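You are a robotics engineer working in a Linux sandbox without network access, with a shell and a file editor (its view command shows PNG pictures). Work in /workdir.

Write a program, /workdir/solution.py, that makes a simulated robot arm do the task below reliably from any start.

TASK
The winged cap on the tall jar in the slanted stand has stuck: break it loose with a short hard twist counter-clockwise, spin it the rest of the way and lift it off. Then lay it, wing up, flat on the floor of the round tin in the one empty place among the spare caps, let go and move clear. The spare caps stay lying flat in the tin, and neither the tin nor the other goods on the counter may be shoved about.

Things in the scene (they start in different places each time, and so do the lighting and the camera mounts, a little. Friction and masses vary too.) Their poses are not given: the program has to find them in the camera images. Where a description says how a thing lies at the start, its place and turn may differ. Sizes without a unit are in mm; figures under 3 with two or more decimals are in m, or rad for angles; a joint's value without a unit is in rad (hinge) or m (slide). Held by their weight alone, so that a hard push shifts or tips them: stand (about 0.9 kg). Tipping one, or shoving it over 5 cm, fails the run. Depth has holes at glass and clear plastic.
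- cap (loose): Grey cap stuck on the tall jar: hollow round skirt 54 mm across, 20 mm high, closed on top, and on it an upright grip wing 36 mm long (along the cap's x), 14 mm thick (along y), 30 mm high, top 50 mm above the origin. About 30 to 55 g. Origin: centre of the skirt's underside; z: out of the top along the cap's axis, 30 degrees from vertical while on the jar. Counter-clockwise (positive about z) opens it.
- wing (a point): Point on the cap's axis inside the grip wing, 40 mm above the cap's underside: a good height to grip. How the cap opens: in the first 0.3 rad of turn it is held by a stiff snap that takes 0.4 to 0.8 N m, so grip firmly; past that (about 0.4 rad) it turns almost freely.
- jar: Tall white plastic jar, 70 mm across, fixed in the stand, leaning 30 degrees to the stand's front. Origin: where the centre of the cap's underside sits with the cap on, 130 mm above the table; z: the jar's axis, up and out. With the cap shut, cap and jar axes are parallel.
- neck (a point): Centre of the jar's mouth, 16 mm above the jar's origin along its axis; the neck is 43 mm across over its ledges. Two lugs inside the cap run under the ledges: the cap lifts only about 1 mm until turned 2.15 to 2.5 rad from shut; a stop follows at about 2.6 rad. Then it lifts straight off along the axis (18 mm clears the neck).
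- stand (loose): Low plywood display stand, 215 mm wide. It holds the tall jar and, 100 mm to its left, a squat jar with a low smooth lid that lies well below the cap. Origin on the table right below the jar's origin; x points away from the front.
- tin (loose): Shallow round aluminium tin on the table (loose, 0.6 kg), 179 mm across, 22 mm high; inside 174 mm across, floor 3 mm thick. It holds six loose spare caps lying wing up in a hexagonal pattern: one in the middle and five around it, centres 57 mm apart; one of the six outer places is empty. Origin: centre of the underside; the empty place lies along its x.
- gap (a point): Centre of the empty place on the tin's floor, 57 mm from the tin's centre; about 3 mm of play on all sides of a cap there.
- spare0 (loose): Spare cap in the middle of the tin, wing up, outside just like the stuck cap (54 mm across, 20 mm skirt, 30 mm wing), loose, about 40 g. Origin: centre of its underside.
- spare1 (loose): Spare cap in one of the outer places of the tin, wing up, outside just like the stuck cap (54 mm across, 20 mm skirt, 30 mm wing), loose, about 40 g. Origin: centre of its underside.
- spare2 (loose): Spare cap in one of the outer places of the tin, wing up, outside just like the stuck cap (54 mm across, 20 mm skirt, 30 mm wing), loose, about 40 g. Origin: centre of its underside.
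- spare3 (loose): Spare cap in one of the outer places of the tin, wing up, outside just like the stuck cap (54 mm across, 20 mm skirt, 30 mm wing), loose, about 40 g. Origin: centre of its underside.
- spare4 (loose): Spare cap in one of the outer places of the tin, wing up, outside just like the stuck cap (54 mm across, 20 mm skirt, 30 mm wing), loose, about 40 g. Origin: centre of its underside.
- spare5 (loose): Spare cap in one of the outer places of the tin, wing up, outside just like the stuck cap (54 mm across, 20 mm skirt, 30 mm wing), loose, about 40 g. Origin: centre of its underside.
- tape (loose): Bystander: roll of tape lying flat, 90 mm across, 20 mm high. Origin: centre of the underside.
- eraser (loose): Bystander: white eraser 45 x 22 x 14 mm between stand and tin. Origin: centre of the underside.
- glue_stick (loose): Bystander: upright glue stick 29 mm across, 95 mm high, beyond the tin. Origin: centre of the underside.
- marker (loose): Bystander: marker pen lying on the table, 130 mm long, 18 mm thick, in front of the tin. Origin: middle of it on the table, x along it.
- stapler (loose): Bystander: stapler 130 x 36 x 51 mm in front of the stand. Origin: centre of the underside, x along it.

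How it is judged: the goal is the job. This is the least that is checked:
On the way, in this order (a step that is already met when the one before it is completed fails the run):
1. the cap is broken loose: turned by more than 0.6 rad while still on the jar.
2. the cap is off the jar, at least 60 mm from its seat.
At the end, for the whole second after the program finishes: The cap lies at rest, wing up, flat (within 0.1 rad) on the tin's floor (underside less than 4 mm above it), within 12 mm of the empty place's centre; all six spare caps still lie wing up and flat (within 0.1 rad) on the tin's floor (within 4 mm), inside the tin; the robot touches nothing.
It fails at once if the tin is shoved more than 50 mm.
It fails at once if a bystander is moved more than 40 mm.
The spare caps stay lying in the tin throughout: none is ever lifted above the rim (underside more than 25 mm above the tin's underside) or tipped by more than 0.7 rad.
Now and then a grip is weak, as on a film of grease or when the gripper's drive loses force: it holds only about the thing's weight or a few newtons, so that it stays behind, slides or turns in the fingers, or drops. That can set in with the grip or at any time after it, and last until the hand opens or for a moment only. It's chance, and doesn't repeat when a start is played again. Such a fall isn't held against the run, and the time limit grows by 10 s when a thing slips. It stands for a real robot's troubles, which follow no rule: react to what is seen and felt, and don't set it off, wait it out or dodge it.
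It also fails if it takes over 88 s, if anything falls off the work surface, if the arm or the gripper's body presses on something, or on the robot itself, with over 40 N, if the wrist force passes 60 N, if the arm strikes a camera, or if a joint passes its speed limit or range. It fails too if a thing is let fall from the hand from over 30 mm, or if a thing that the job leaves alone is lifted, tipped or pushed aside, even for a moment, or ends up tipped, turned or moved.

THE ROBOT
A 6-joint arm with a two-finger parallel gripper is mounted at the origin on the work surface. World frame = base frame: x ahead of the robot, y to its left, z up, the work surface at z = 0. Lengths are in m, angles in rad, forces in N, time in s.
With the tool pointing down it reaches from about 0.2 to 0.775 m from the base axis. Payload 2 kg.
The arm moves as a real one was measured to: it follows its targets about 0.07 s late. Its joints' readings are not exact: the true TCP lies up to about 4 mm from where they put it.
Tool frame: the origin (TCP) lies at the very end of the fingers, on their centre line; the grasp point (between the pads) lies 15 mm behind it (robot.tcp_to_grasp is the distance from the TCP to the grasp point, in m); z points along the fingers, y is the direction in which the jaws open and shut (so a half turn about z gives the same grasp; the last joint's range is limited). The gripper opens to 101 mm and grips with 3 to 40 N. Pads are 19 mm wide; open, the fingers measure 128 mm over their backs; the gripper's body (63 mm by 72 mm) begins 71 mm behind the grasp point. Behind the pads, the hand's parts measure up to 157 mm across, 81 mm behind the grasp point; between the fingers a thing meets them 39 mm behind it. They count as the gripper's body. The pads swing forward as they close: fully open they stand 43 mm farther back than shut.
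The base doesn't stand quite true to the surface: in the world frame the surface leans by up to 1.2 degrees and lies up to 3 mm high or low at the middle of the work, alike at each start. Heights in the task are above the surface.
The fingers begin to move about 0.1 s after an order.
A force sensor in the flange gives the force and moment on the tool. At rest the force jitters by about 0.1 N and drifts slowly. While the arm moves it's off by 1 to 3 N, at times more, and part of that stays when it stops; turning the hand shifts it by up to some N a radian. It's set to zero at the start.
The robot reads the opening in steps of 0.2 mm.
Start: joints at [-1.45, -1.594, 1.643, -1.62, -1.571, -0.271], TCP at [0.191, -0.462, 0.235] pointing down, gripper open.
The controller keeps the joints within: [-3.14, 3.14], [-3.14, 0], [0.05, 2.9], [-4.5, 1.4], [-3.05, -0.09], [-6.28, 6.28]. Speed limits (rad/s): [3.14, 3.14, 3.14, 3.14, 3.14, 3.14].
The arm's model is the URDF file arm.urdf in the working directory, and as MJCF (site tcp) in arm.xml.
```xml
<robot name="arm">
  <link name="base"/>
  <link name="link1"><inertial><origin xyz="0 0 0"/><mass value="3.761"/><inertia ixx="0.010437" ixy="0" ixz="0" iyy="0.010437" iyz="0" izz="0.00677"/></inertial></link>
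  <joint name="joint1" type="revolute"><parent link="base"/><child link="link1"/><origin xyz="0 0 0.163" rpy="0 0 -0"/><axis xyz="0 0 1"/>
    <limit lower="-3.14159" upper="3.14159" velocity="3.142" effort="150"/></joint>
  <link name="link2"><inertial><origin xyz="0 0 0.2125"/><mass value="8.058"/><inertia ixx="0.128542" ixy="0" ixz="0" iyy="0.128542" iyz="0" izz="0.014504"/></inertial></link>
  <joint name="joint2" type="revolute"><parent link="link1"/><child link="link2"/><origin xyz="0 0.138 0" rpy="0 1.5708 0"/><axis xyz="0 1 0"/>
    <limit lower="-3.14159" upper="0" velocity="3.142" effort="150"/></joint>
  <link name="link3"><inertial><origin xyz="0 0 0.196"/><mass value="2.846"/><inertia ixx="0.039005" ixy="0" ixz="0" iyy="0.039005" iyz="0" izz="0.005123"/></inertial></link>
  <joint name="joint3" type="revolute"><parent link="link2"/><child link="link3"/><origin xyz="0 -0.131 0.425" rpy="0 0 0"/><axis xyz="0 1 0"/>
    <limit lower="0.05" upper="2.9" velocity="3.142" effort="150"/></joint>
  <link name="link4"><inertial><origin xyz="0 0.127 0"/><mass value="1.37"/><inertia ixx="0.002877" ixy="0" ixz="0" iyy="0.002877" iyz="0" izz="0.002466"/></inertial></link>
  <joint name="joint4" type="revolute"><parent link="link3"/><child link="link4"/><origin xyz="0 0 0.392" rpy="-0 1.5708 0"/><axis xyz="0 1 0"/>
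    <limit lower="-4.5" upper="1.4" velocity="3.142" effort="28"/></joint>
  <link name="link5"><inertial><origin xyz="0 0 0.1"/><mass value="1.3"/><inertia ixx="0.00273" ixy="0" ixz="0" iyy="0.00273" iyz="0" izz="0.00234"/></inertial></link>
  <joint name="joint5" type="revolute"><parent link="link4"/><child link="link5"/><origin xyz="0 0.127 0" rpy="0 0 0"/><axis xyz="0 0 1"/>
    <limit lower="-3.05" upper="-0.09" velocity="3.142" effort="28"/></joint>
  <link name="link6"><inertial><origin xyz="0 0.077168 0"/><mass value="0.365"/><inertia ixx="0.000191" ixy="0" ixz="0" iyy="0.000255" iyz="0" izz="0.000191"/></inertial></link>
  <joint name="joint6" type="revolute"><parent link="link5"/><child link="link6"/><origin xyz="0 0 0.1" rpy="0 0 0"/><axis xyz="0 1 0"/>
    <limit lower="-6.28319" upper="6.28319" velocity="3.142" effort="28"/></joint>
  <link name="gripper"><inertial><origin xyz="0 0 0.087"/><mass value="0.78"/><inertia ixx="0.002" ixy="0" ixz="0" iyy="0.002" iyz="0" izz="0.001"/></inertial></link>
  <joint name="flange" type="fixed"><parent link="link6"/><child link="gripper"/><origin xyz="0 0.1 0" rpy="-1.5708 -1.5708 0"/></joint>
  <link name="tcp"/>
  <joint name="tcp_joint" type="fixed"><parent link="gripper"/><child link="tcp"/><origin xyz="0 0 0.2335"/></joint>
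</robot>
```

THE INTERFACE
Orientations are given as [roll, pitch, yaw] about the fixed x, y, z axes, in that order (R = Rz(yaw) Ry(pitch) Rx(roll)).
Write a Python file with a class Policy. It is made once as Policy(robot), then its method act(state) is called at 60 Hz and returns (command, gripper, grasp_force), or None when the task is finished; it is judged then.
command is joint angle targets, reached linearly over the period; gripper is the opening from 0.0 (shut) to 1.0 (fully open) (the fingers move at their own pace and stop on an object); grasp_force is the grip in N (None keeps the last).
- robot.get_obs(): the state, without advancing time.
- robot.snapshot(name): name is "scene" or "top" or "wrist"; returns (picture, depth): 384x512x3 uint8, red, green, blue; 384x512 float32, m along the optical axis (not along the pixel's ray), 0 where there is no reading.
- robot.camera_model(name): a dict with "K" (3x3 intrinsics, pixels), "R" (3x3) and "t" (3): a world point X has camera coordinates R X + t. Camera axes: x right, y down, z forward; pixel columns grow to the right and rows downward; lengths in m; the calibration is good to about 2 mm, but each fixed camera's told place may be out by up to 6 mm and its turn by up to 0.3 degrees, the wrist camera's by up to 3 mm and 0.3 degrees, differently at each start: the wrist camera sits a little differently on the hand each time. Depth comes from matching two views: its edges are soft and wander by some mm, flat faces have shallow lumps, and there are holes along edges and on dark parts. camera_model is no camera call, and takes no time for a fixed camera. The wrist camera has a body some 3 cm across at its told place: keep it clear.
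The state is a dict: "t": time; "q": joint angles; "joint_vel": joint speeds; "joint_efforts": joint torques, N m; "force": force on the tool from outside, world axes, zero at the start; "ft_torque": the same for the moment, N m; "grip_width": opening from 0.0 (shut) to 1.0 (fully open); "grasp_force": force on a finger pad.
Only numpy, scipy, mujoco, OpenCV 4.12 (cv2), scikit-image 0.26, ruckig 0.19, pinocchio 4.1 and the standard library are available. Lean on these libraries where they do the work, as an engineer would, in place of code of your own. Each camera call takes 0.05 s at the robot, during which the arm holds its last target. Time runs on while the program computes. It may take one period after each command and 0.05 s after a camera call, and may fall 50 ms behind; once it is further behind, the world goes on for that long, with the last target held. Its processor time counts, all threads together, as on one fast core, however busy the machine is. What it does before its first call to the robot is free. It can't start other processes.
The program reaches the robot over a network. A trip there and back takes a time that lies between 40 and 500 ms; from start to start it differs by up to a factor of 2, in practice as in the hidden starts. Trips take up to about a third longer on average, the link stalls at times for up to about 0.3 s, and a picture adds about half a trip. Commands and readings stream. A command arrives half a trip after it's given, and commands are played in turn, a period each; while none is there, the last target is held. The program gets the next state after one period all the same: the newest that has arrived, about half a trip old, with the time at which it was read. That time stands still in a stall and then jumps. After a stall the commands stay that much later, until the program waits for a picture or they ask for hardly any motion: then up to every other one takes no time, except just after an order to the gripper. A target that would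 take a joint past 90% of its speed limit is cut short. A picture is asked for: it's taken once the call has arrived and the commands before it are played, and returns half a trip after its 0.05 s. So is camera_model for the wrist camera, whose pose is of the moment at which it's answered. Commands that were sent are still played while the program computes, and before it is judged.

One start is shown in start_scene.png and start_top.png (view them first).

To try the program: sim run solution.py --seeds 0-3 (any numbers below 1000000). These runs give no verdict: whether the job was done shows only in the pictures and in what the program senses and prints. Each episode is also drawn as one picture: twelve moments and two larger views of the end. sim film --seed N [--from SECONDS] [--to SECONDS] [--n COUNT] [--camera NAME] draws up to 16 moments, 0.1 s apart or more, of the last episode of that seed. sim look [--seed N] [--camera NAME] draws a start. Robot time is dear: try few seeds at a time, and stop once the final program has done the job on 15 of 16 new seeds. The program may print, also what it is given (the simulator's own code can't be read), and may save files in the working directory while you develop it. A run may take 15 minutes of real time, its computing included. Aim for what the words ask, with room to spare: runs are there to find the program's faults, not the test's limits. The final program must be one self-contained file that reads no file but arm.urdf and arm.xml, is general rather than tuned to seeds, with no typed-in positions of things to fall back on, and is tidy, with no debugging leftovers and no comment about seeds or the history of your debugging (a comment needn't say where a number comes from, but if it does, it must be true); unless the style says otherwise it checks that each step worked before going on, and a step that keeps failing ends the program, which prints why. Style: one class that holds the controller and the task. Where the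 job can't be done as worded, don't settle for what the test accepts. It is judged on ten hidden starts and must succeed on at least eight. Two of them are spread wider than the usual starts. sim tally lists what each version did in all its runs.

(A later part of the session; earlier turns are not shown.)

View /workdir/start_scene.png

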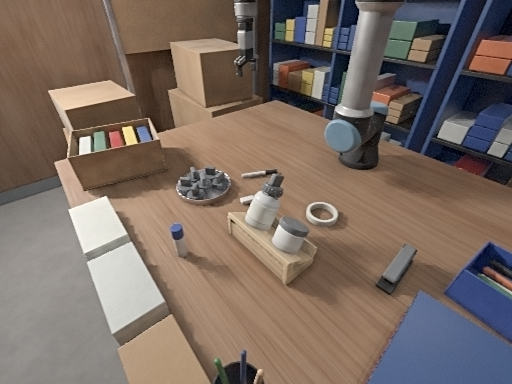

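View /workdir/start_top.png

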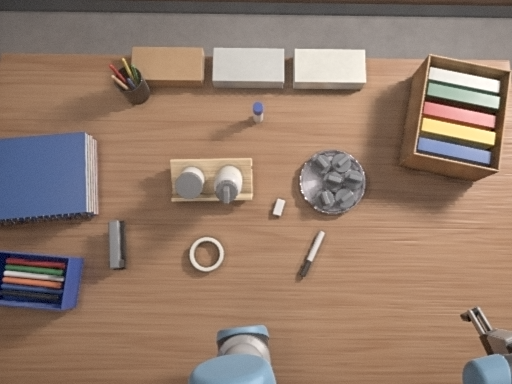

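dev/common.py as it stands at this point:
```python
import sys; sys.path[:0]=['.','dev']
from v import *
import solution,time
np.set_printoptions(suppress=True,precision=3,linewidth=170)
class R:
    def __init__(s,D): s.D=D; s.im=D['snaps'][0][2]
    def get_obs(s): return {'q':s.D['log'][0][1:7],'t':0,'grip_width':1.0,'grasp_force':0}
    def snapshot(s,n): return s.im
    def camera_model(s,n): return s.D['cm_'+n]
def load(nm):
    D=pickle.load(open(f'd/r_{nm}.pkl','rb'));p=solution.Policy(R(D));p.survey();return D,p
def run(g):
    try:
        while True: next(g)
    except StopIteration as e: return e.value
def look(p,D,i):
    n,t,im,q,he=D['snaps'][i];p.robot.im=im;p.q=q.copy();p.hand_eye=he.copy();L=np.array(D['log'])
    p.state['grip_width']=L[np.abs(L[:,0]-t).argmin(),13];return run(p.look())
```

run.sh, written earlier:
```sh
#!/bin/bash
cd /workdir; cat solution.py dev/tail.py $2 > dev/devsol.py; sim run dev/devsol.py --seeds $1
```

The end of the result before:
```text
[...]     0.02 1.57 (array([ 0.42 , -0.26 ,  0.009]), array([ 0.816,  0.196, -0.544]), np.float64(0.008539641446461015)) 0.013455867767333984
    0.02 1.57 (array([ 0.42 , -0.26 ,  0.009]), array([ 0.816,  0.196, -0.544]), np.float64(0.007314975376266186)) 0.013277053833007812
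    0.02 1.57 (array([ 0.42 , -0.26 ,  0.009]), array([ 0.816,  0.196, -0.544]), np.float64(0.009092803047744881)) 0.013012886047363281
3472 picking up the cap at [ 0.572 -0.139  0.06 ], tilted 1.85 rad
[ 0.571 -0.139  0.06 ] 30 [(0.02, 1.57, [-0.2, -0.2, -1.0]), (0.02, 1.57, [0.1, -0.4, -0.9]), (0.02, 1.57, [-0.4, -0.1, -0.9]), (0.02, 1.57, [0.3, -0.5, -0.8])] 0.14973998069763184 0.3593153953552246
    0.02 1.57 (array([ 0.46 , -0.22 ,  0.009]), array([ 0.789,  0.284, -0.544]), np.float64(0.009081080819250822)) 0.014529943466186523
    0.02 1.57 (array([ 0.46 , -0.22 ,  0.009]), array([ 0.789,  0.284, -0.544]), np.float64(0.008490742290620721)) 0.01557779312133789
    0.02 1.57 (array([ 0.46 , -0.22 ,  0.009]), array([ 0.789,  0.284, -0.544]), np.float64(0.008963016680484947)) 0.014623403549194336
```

```bash
cd /workdir; cat >> dev/fault.py <<'E'
    def grips(s, cap):
        for g in super().grips(cap):
            s._last = g; yield g
    def grasp(s, grip, width):
        s.say(f'   grasp width {width} tool {grip[:3,2].round(2)}')
        nm = '%04d' % (abs(s._D['cm_top']['t'][0]) * 1e5 % 10000)
        if s.state['t'] > 30: pickle.dump(s._D, open(f'/workdir/d/r_{nm}.pkl', 'wb'))
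        return (yield from super().grasp(grip, width))
E
dev/run.sh 0-4 dev/fault.py | grep -v printed
```

```text
seed 0: ran (34.18 s, 0.17 s of it while the program computed)
  peaks (forces smoothed over 0.04 s; joint_speed as a share of its limit): {'wrist_N': 27.11, 'joint_speed': 0.7}
    faults ('over', 'off')
    [  8.3 s]    grasp width 0.014 tool [ 0.48 -0.13 -0.86]
    [ 12.9 s] broken loose
    [ 16.1 s] the cap is still held: feeling for the stop
    [ 19.6 s] off the jar
    [ 23.4 s]    lowered 0.0183 g 15.1
    [ 23.4 s] the cap caught on the way down: measuring again
    [ 30.0 s]    lowered 0.0003 g 14.2
    [ 32.8 s] done: the cap lies flat among the six spare caps
    dump 2192
seed 1: ran (59.05 s, 0.69 s of it while the program computed)
  peaks (forces smoothed over 0.04 s; joint_speed as a share of its limit): {'wrist_N': 27.47, 'joint_speed': 0.69}
    faults ('under', 'drop', 0.72)
    [  8.4 s]    grasp width 0.014 tool [ 0.49  0.1  -0.87]
    [ 13.2 s] broken loose
    [ 16.4 s] off the jar
    [ 18.1 s] the cap has left the hand
    [ 18.1 s] searching for the cap
    [ 21.5 s] picking up the cap at [ 0.55  -0.192  0.053], tilted 2.27 rad
    [ 26.2 s]    grasp width 0.054 tool [ 0.68 -0.21 -0.7 ]
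    [ 35.3 s]    lowered -0.0036 g 17.9
    [ 43.9 s] picking up the cap at [ 0.511 -0.296  0.01 ], tilted 0.01 rad
    [ 45.8 s]    grasp width 0.014 tool [ 0.   -0.02 -1.  ]
    [ 54.9 s]    lowered -0.0007 g 12.4
    [ 57.6 s] done: the cap lies flat among the six spare caps
    dump 3472
seed 2: ran (54.81 s, 0.57 s of it while the program computed)
  peaks (forces smoothed over 0.04 s; joint_speed as a share of its limit): {'wrist_N': 26.22, 'joint_speed': 0.7}
    faults ('drop', 0.58)
    [  8.2 s]    grasp width 0.014 tool [ 0.49 -0.11 -0.86]
    [ 12.5 s] broken loose
    [ 15.8 s] off the jar
    [ 17.4 s] the cap has left the hand
    [ 17.4 s] searching for the cap
    [ 20.7 s] picking up the cap at [ 0.437 -0.289  0.043], tilted 2.18 rad
    [ 24.4 s]    grasp width 0.054 tool [-0.4  -0.66 -0.63]
    [ 33.7 s]    lowered -0.0048 g 15.5
    [ 39.8 s] picking up the cap at [ 0.381 -0.338  0.01 ], tilted 0.01 rad
    [ 41.7 s]    grasp width 0.014 tool [ 0.   -0.02 -1.  ]
    [ 50.7 s]    lowered -0.0007 g 12.0
    [ 53.4 s] done: the cap lies flat among the six spare caps
    dump 1186
seed 3: ran (71.71 s, 0.83 s of it while the program computed)
  peaks (forces smoothed over 0.04 s; joint_speed as a share of its limit): {'wrist_N': 26.31, 'joint_speed': 0.7}
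    faults ('drop', 0.95)
    [  8.1 s]    grasp width 0.014 tool [ 0.5   0.01 -0.87]
    [ 12.7 s] broken loose
    [ 16.1 s] off the jar
    [ 17.9 s] the cap has left the hand
    [ 17.9 s] searching for the cap
    [ 21.2 s] picking up the cap at [ 0.56  -0.228  0.061], tilted 2.75 rad
    [ 23.8 s]    grasp width 0.054 tool [ 0.63 -0.36 -0.68]
    [ 32.8 s]    lowered -0.0060 g 3.6
    [ 36.4 s] picking up the cap at [ 0.463 -0.271  0.043], tilted 2.18 rad
    [ 39.7 s]    grasp width 0.054 tool [ 0.54  0.53 -0.66]
    [ 50.5 s]    lowered -0.0054 g 14.1
    [ 56.4 s] picking up the cap at [ 0.469 -0.257  0.008], tilted 0.01 rad
    [ 58.5 s]    grasp width 0.014 tool [ 0.   -0.02 -1.  ]
    [ 67.6 s]    lowered -0.0003 g 12.3
    [ 70.3 s] done: the cap lies flat among the six spare caps
    dump 2889
seed 4: ran (70.58 s, 0.78 s of it while the program computed)
  peaks (forces smoothed over 0.04 s; joint_speed as a share of its limit): {'wrist_N': 24.62, 'joint_speed': 0.7}
    faults ('drop', 0.2)
    [  8.2 s]    grasp width 0.014 tool [ 0.49 -0.12 -0.86]
    [ 12.8 s] broken loose
    [ 16.1 s] off the jar
    [ 17.2 s] the cap has left the hand
    [ 17.2 s] searching for the cap
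    [ 20.9 s] picking up the cap at [0.645 0.1   0.049], tilted 3.14 rad
    [ 23.5 s]    grasp width 0.054 tool [ 0.67  0.18 -0.72]
    [ 31.3 s]    lowered 0.0004 g 15.4
    [ 35.0 s] picking up the cap at [0.529 0.141 0.032], tilted 2.17 rad
    [ 38.5 s]    grasp width 0.054 tool [-0.16  0.73 -0.67]
    [ 48.9 s]    lowered 0.0008 g 16.5
    [ 54.8 s] picking up the cap at [ 0.499  0.137 -0.003], tilted 0.00 rad
    [ 57.1 s]    grasp width 0.014 tool [-0.   -0.02 -1.  ]
    [ 66.5 s]    lowered -0.0002 g 12.2
    [ 69.2 s] done: the cap lies flat among the six spare caps
    dump 1064
seed 0 drawn, picture: /workdir/pics/film_47_0.png
seed 1 drawn, picture: /workdir/pics/film_47_1.png
seed 2 drawn, picture: /workdir/pics/film_47_2.png
seed 3 drawn, picture: /workdir/pics/film_47_3.png
seed 4 drawn, picture: /workdir/pics/film_47_4.png
5 run
```

```bash
cd /workdir; sed 's/            s._last = g; yield g/            if g[1] != 2 * CAP_R or g[2] > 1.6: yield g/; s/^FAULTS = .*/FAULTS = {1186: ("drop", 0.62), 2889: ("drop", 1.02)}/' dev/fault.py > dev/fault2.py; dev/run.sh 2-3 dev/fault2.py | grep -v printed
```

```text
seed 2: ran (35.52 s, 0.46 s of it while the program computed)
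  peaks (forces smoothed over 0.04 s; joint_speed as a share of its limit): {'wrist_N': 26.5, 'joint_speed': 0.7}
    faults ('drop', 0.62)
    [  8.2 s]    grasp width 0.014 tool [ 0.49 -0.11 -0.86]
    [ 12.4 s] broken loose
    [ 15.8 s] off the jar
    [ 17.5 s] the cap has left the hand
    [ 17.5 s] searching for the cap
    [ 20.9 s] picking up the cap at [ 0.483 -0.204  0.022], tilted 0.42 rad
    [ 23.1 s]    grasp width 0.014 tool [-0.24 -0.34 -0.91]
    [ 31.3 s]    lowered -0.0007 g 12.2
    [ 34.1 s] done: the cap lies flat among the six spare caps
    dump 1186
seed 3: ran (67.63 s, 1.02 s of it while the program computed)
  peaks (forces smoothed over 0.04 s; joint_speed as a share of its limit): {'wrist_N': 26.26, 'joint_speed': 0.7}
    faults ('drop', 1.02)
    [  8.0 s]    grasp width 0.014 tool [ 0.5   0.01 -0.87]
    [ 12.7 s] broken loose
    [ 16.0 s] off the jar
    [ 17.9 s] the cap has left the hand
    [ 17.9 s] searching for the cap
    [ 21.2 s] picking up the cap at [ 0.547 -0.203  0.047], tilted 2.24 rad
    [ 23.5 s]    grasp width 0.054 tool [-0.12  0.18 -0.98]
    [ 30.5 s]    lowered -0.0006 g 17.8
    [ 34.1 s] picking up the cap at [ 0.459 -0.261  0.043], tilted 2.18 rad
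    [ 36.1 s]    grasp width 0.02 tool [ 0.19  0.56 -0.8 ]
    [ 46.1 s]    lowered -0.0032 g 14.1
    [ 52.9 s] picking up the cap at [ 0.46  -0.26   0.008], tilted 0.01 rad
    [ 54.7 s]    grasp width 0.014 tool [-0.   -0.02 -1.  ]
    [ 63.5 s]    lowered -0.0003 g 12.6
    [ 66.2 s] done: the cap lies flat among the six spare caps
    dump 2889
seed 2 drawn, picture: /workdir/pics/film_49_2.png
seed 3 drawn, picture: /workdir/pics/film_49_3.png
2 run
```

```bash
cd /workdir; cat > dev/k.py <<'E'
from common import *
import itertools
D,p=load('2889');p.clutter=p.clutter[:0];bad=[]
for x,y,yaw in itertools.product(np.arange(.42,.81,.06),(-.1,.1,.25,.35),(-.8,-.4,0,.4,.8)):
    f=-np.array([np.cos(yaw),np.sin(yaw),0]);S=p.frame([x,y,.13],.5*f+[0,0,.866],f)
    p.q=np.array([-.4,-1.3,1.6,-1.87,-1.57,-.4])
    try:
        p.q=p.reach(p.lifted(p.hand_on(S,.08,np.pi)));q=p.q+[0,0,0,0,0,np.pi];q=p.ik(p.hand_on(S),q)
        assert p.arm_is_clear(q) and 0.3<q[2]<2.7
    except Exception as e: bad.append((round(x,2),y,yaw))
print('jar bad',np.array(bad));bad=[]
for x,y in itertools.product(np.arange(.34,.78,.04),(-.38,-.3,-.2,-.05)):
    p.tin=p.frame([x,y,0],[0,0,1],[1,0,0]);g=p.tin@p.pose(.057*np.array([x,y,0])/np.hypot(x,y))
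    r=[p.solve(T) is None for T in (p.tin_view(),p.lifted(p.tin_view()),p.hand_on(g,.065),p.hand_on(g))]
    if any(r): print(round(x,2),y,round(np.hypot(x,y),3),r)
E
python dev/k.py; awk 'length>120' solution.py; grep -n "print\|#" solution.py | grep -v -- '-----'
```

```bash
cd /workdir; sim run solution.py --seeds 100-107 | grep -v printed
```

```text
jar bad []
0.74 -0.38 0.832 [False, True, True, False]
22:LIGHT_GRIP = 12.0           # for setting down: a cap that lands early slides in the fingers
31:BOARD_DEPTH = 0.0915        # from the seat down the jar's axis to the stand's slanted board
32:LYING_TILT = np.radians(124)    # of a cap that rests on skirt and wing
34:FREE_RISE = 0.003           # more than the lugs allow
36:GRIP_HEIGHT = 0.025         # fingertips above the cap's underside
37:UNLOAD = 0.0005             # lift that takes the pads' push off a gripped cap
38:JAW_PLAY = 0.013            # opening to spare around what is gripped
39:NARROW_OPENING = 0.027      # frees a wing without reaching its neighbours in the tin
40:BEARING_FORCE = 25.0        # keeps the stand from sliding while the snap is broken
44:MAX_GRIP_ANGLE = 1.6        # hand to cap axis, beyond which the cap cannot be stood up in one go
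45:SLIDE_AND_SPIN = (0, 1, 2, 5)   # the freedoms of a fit that keeps the cap's axis
63:        self.seat = self.shut = None                # jar's frame; the shut cap's (turn, rise) in it
64:        self.tin = self.spares = self.gap = None    # tin's frame; spare caps and empty place in it
65:        self.play, self.spares_seen = None, 0       # room around a cap there; spares last seen flat
67:        self.tin_in_doubt = False                   # the cap has been near the tin since it was last in order
83:        print(f"[{self.state['t']:5.1f} s] {text}")
```

```text
seed 100: ran (30.78 s, 0.16 s of it while the program computed)
  peaks (forces smoothed over 0.04 s; joint_speed as a share of its limit): {'wrist_N': 23.6, 'joint_speed': 0.69}
    [ 10.2 s] the fingers slide on the wing: letting go to try again
    [ 17.0 s] broken loose
    [ 20.3 s] off the jar
    [ 29.4 s] done: the cap lies flat among the six spare caps
seed 101: ran (25.12 s, 0.15 s of it while the program computed)
  peaks (forces smoothed over 0.04 s; joint_speed as a share of its limit): {'wrist_N': 28.9, 'joint_speed': 0.69}
    [ 12.4 s] broken loose
    [ 15.7 s] off the jar
    [ 23.7 s] done: the cap lies flat among the six spare caps
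seed 102: ran (26.11 s, 0.16 s of it while the program computed)
  peaks (forces smoothed over 0.04 s; joint_speed as a share of its limit): {'wrist_N': 24.78, 'joint_speed': 0.69}
    [ 12.6 s] broken loose
    [ 15.9 s] off the jar
    [ 24.7 s] done: the cap lies flat among the six spare caps
seed 103: ran (26.42 s, 0.15 s of it while the program computed)
  peaks (forces smoothed over 0.04 s; joint_speed as a share of its limit): {'wrist_N': 28.77, 'joint_speed': 0.69}
    [ 12.6 s] broken loose
    [ 16.0 s] off the jar
    [ 25.0 s] done: the cap lies flat among the six spare caps
seed 104: ran (25.67 s, 0.22 s of it while the program computed)
  peaks (forces smoothed over 0.04 s; joint_speed as a share of its limit): {'wrist_N': 24.29, 'joint_speed': 0.7}
    [ 12.7 s] broken loose
    [ 16.0 s] off the jar
    [ 24.3 s] done: the cap lies flat among the six spare caps
seed 105: ran (26.33 s, 0.21 s of it while the program computed)
  peaks (forces smoothed over 0.04 s; joint_speed as a share of its limit): {'wrist_N': 27.18, 'joint_speed': 0.7}
    [ 12.8 s] broken loose
    [ 16.2 s] off the jar
    [ 24.9 s] done: the cap lies flat among the six spare caps
seed 106: ran (26.22 s, 0.17 s of it while the program computed)
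  peaks (forces smoothed over 0.04 s; joint_speed as a share of its limit): {'wrist_N': 24.69, 'joint_speed': 0.69}
    [ 12.5 s] broken loose
    [ 15.8 s] off the jar
    [ 24.8 s] done: the cap lies flat among the six spare caps
seed 107: ran (26.37 s, 0.15 s of it while the program computed)
  peaks (forces smoothed over 0.04 s; joint_speed as a share of its limit): {'wrist_N': 27.29, 'joint_speed': 0.69}
    [ 12.9 s] broken loose
    [ 16.3 s] off the jar
    [ 25.0 s] done: the cap lies flat among the six spare caps
seed 100 drawn, picture: /workdir/pics/film_57_100.png
seed 101 drawn, picture: /workdir/pics/film_57_101.png
seed 102 drawn, picture: /workdir/pics/film_57_102.png
seed 103 drawn, picture: /workdir/pics/film_57_103.png
seed 104 drawn, picture: /workdir/pics/film_57_104.png
seed 105 drawn, picture: /workdir/pics/film_57_105.png
seed 106 drawn, picture: /workdir/pics/film_57_106.png
seed 107 drawn, picture: /workdir/pics/film_57_107.png
8 run
```

```bash
cd /workdir; sim run solution.py --seeds 108-115 | grep -v -e printed -e drawn; python - <<'E'
import glob,cv2,numpy as np,os
A=[];B=[]
for s in range(100,116):
    f=max(glob.glob(f'pics/film_*_{s}.png'),key=os.path.getmtime);I=cv2.imread(f)
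    A.append(cv2.resize(I[675:1005,80:520],(330,248)));B.append(cv2.resize(I[770:1030,700:1100],(380,248)))
T=[np.hstack([a,b]) for a,b in zip(A,B)]
cv2.imwrite('d/a.png',np.vstack([np.hstack(T[i:i+2]) for i in range(0,8,2)]));cv2.imwrite('d/b.png',np.vstack([np.hstack(T[i:i+2]) for i in range(8,16,2)]))
E
sim tally | tail -30
```

View /workdir/d/a.png

View /workdir/d/b.png

```text
seed 108: ran (25.76 s, 0.16 s of it while the program computed)
  peaks (forces smoothed over 0.04 s; joint_speed as a share of its limit): {'wrist_N': 23.93, 'joint_speed': 0.69}
    [ 12.4 s] broken loose
    [ 15.7 s] off the jar
    [ 24.4 s] done: the cap lies flat among the six spare caps
seed 109: ran (26.17 s, 0.16 s of it while the program computed)
  peaks (forces smoothed over 0.04 s; joint_speed as a share of its limit): {'wrist_N': 27.88, 'joint_speed': 0.7}
    [ 12.8 s] broken loose
    [ 16.2 s] off the jar
    [ 24.8 s] done: the cap lies flat among the six spare caps
seed 110: ran (26.71 s, 0.15 s of it while the program computed)
  peaks (forces smoothed over 0.04 s; joint_speed as a share of its limit): {'wrist_N': 27.33, 'joint_speed': 0.7}
    [ 13.0 s] broken loose
    [ 16.3 s] off the jar
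    [ 25.3 s] done: the cap lies flat among the six spare caps
seed 111: ran (25.92 s, 0.15 s of it while the program computed)
  peaks (forces smoothed over 0.04 s; joint_speed as a share of its limit): {'wrist_N': 26.83, 'joint_speed': 0.69}
    [ 12.5 s] broken loose
    [ 15.9 s] off the jar
    [ 24.5 s] done: the cap lies flat among the six spare caps
seed 112: ran (25.65 s, 0.14 s of it while the program computed)
  peaks (forces smoothed over 0.04 s; joint_speed as a share of its limit): {'wrist_N': 25.8, 'joint_speed': 0.72}
    [ 12.8 s] broken loose
    [ 16.2 s] off the jar
    [ 24.2 s] done: the cap lies flat among the six spare caps
seed 113: ran (30.25 s, 0.15 s of it while the program computed)
  peaks (forces smoothed over 0.04 s; joint_speed as a share of its limit): {'wrist_N': 26.33, 'joint_speed': 0.69}
    [ 10.3 s] no firm grip on the wing: letting go to try again
    [ 17.1 s] broken loose
    [ 20.5 s] off the jar
    [ 28.8 s] done: the cap lies flat among the six spare caps
seed 114: ran (35.97 s, 0.19 s of it while the program computed)
  peaks (forces smoothed over 0.04 s; joint_speed as a share of its limit): {'wrist_N': 26.83, 'joint_speed': 0.69}
    [  9.9 s] the fingers slide on the wing: letting go to try again
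    [ 15.7 s] the grip gave way in the twist: letting go to try again
    [ 22.5 s] broken loose
    [ 25.9 s] off the jar
    [ 34.6 s] done: the cap lies flat among the six spare caps
seed 115: ran (25.45 s, 0.21 s of it while the program computed)
  peaks (forces smoothed over 0.04 s; joint_speed as a share of its limit): {'wrist_N': 27.76, 'joint_speed': 0.69}
    [ 12.3 s] broken loose
    [ 15.7 s] off the jar
    [ 24.1 s] done: the cap lies flat among the six spare caps
8 run
versions 1-1: 6 runs
version 2, dev/probe1.py: 3 runs, on seeds 0-2; peak wrist force 6 N, highest fall 0 mm, largest shift of a thing to be left alone 0 mm
version 3, dev/devsol.py: 3 runs, on seeds 0-2; peak wrist force 19 N, highest fall 0 mm, largest shift of a thing to be left alone 0 mm
version 4, dev/devsol.py: 3 runs, on seeds 0-2; peak wrist force 25 N, highest fall 0 mm, largest shift of a thing to be left alone 0 mm
version 5, dev/devsol.py: 3 runs, on seeds 0-2; peak wrist force 29 N, highest fall 0 mm, largest shift of a thing to be left alone 0 mm
version 6, dev/devsol.py: 2 runs, on seeds 3-4; peak wrist force 46 N, highest fall 83 mm, largest shift of a thing to be left alone 1 mm
version 7, dev/devsol.py: 4 runs, on seeds 0-2,4; peak wrist force 28 N, highest fall 98 mm, largest shift of a thing to be left alone 17 mm
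version 8, dev/devsol.py: 4 runs, on seeds 0-2,4; peak wrist force 30 N, highest fall 79 mm, largest shift of a thing to be left alone 1 mm
version 9, dev/devsol.py: 8 runs, on seeds 10-17; peak wrist force 28 N, highest fall 0 mm, largest shift of a thing to be left alone 0 mm
version 10, dev/devsol.py: 6 runs, on seeds 0-4,10; peak wrist force 60 N, highest fall 134 mm, largest shift of a thing to be left alone 113 mm
version 11, dev/devsol.py: 5 runs, on seeds 0-4; peak wrist force 28 N, highest fall 136 mm, largest shift of a thing to be left alone 0 mm
version 12, dev/devsol.py: 2 runs, on seeds 2-3; peak wrist force 26 N, highest fall 88 mm, largest shift of a thing to be left alone 0 mm
version 13, solution.py as it stands: 16 runs, on seeds 100-115; peak wrist force 29 N, highest fall 0 mm, largest shift of a thing to be left alone 0 mm
```

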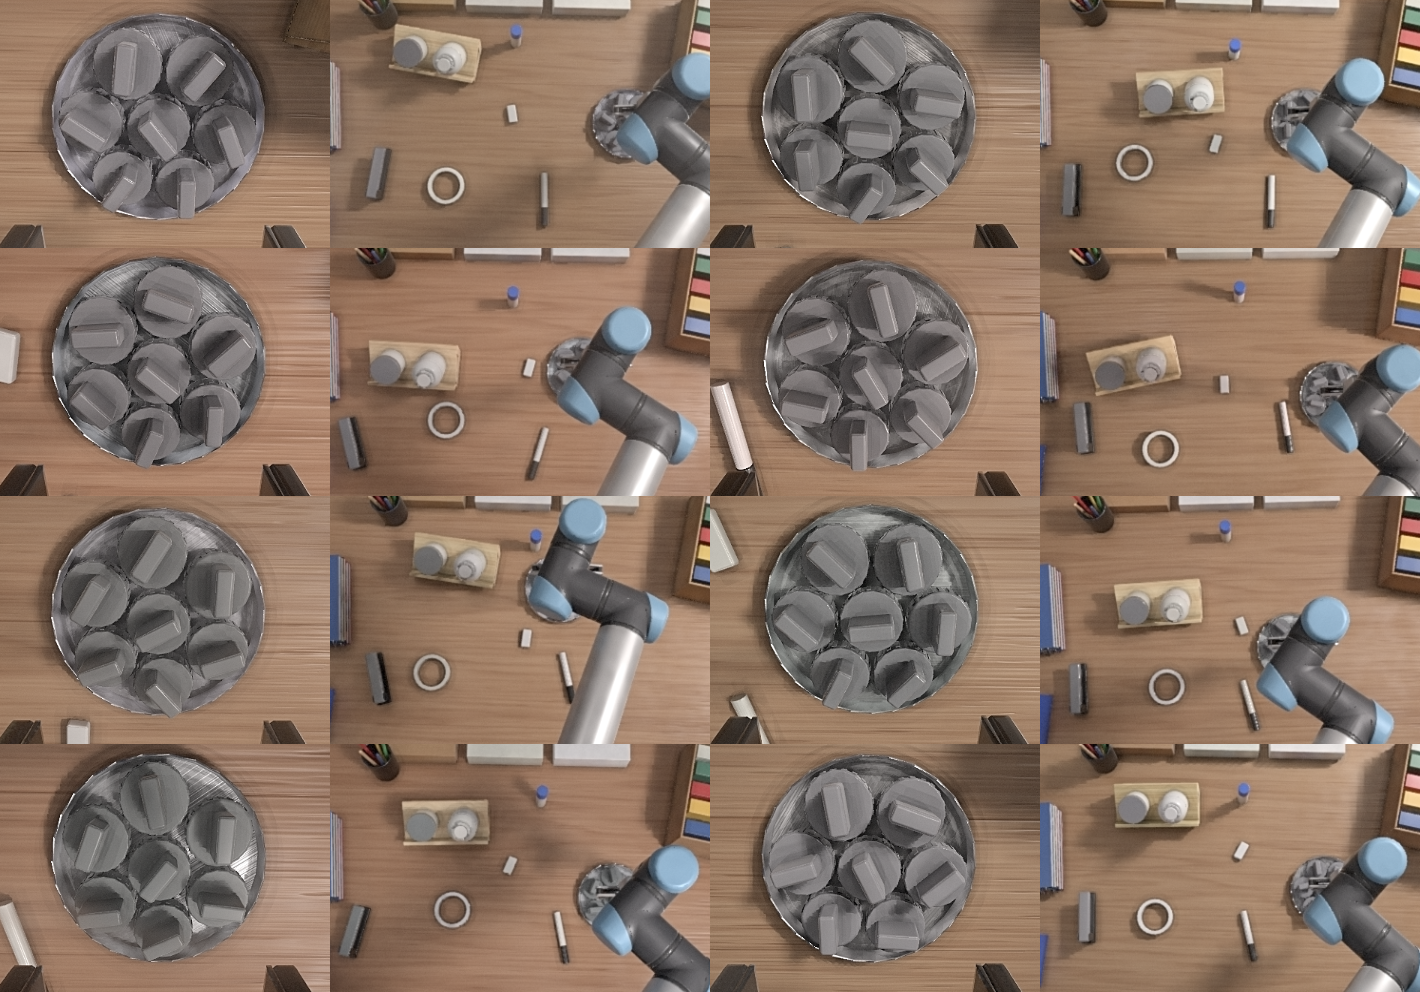

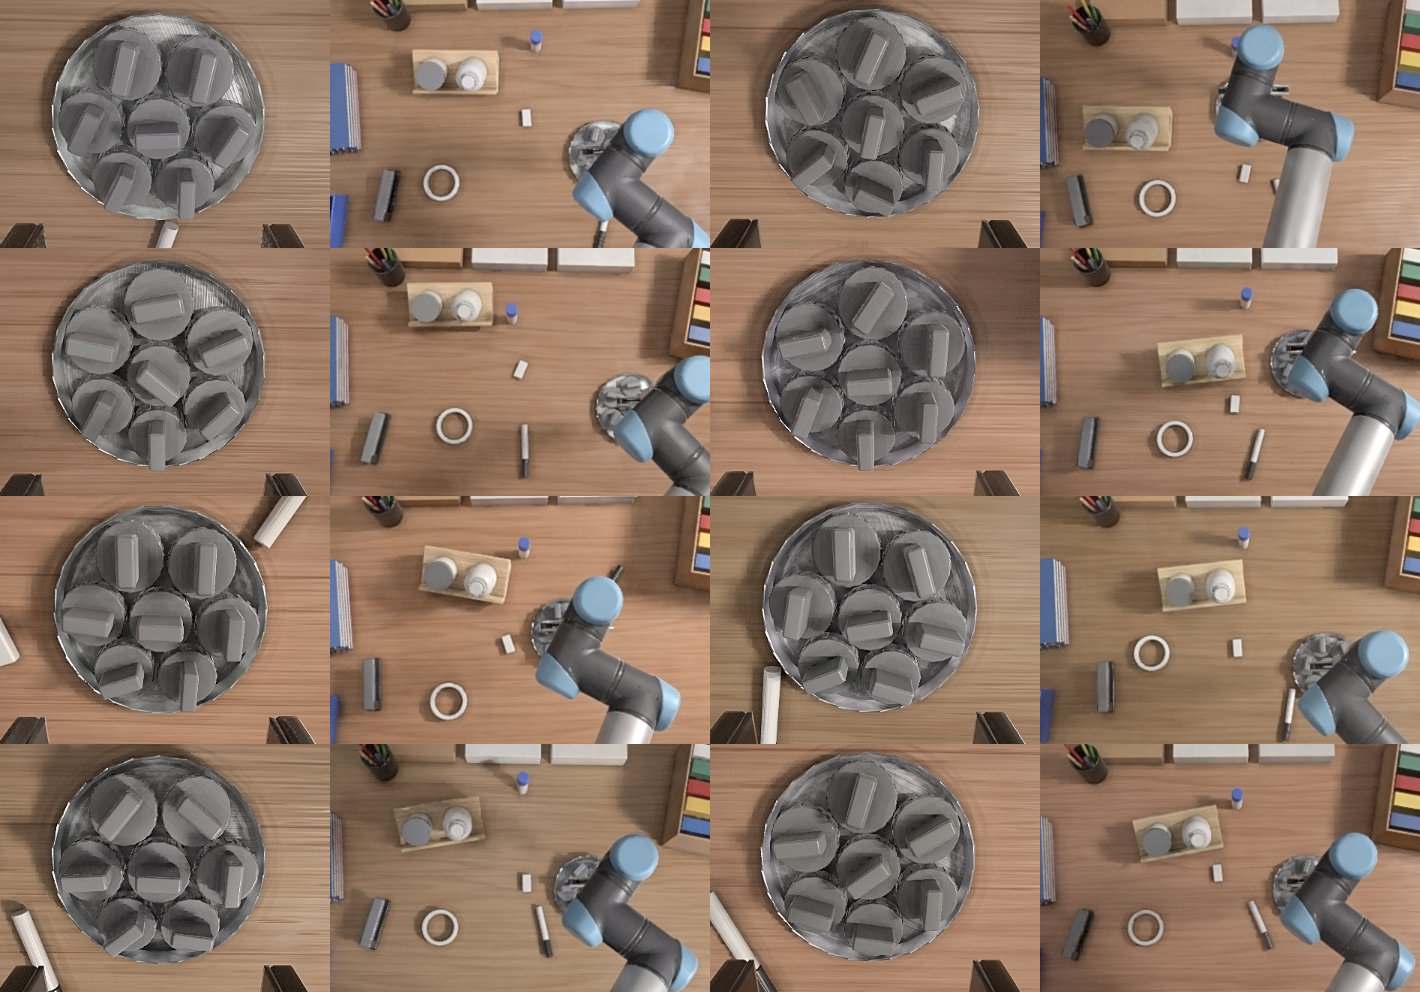

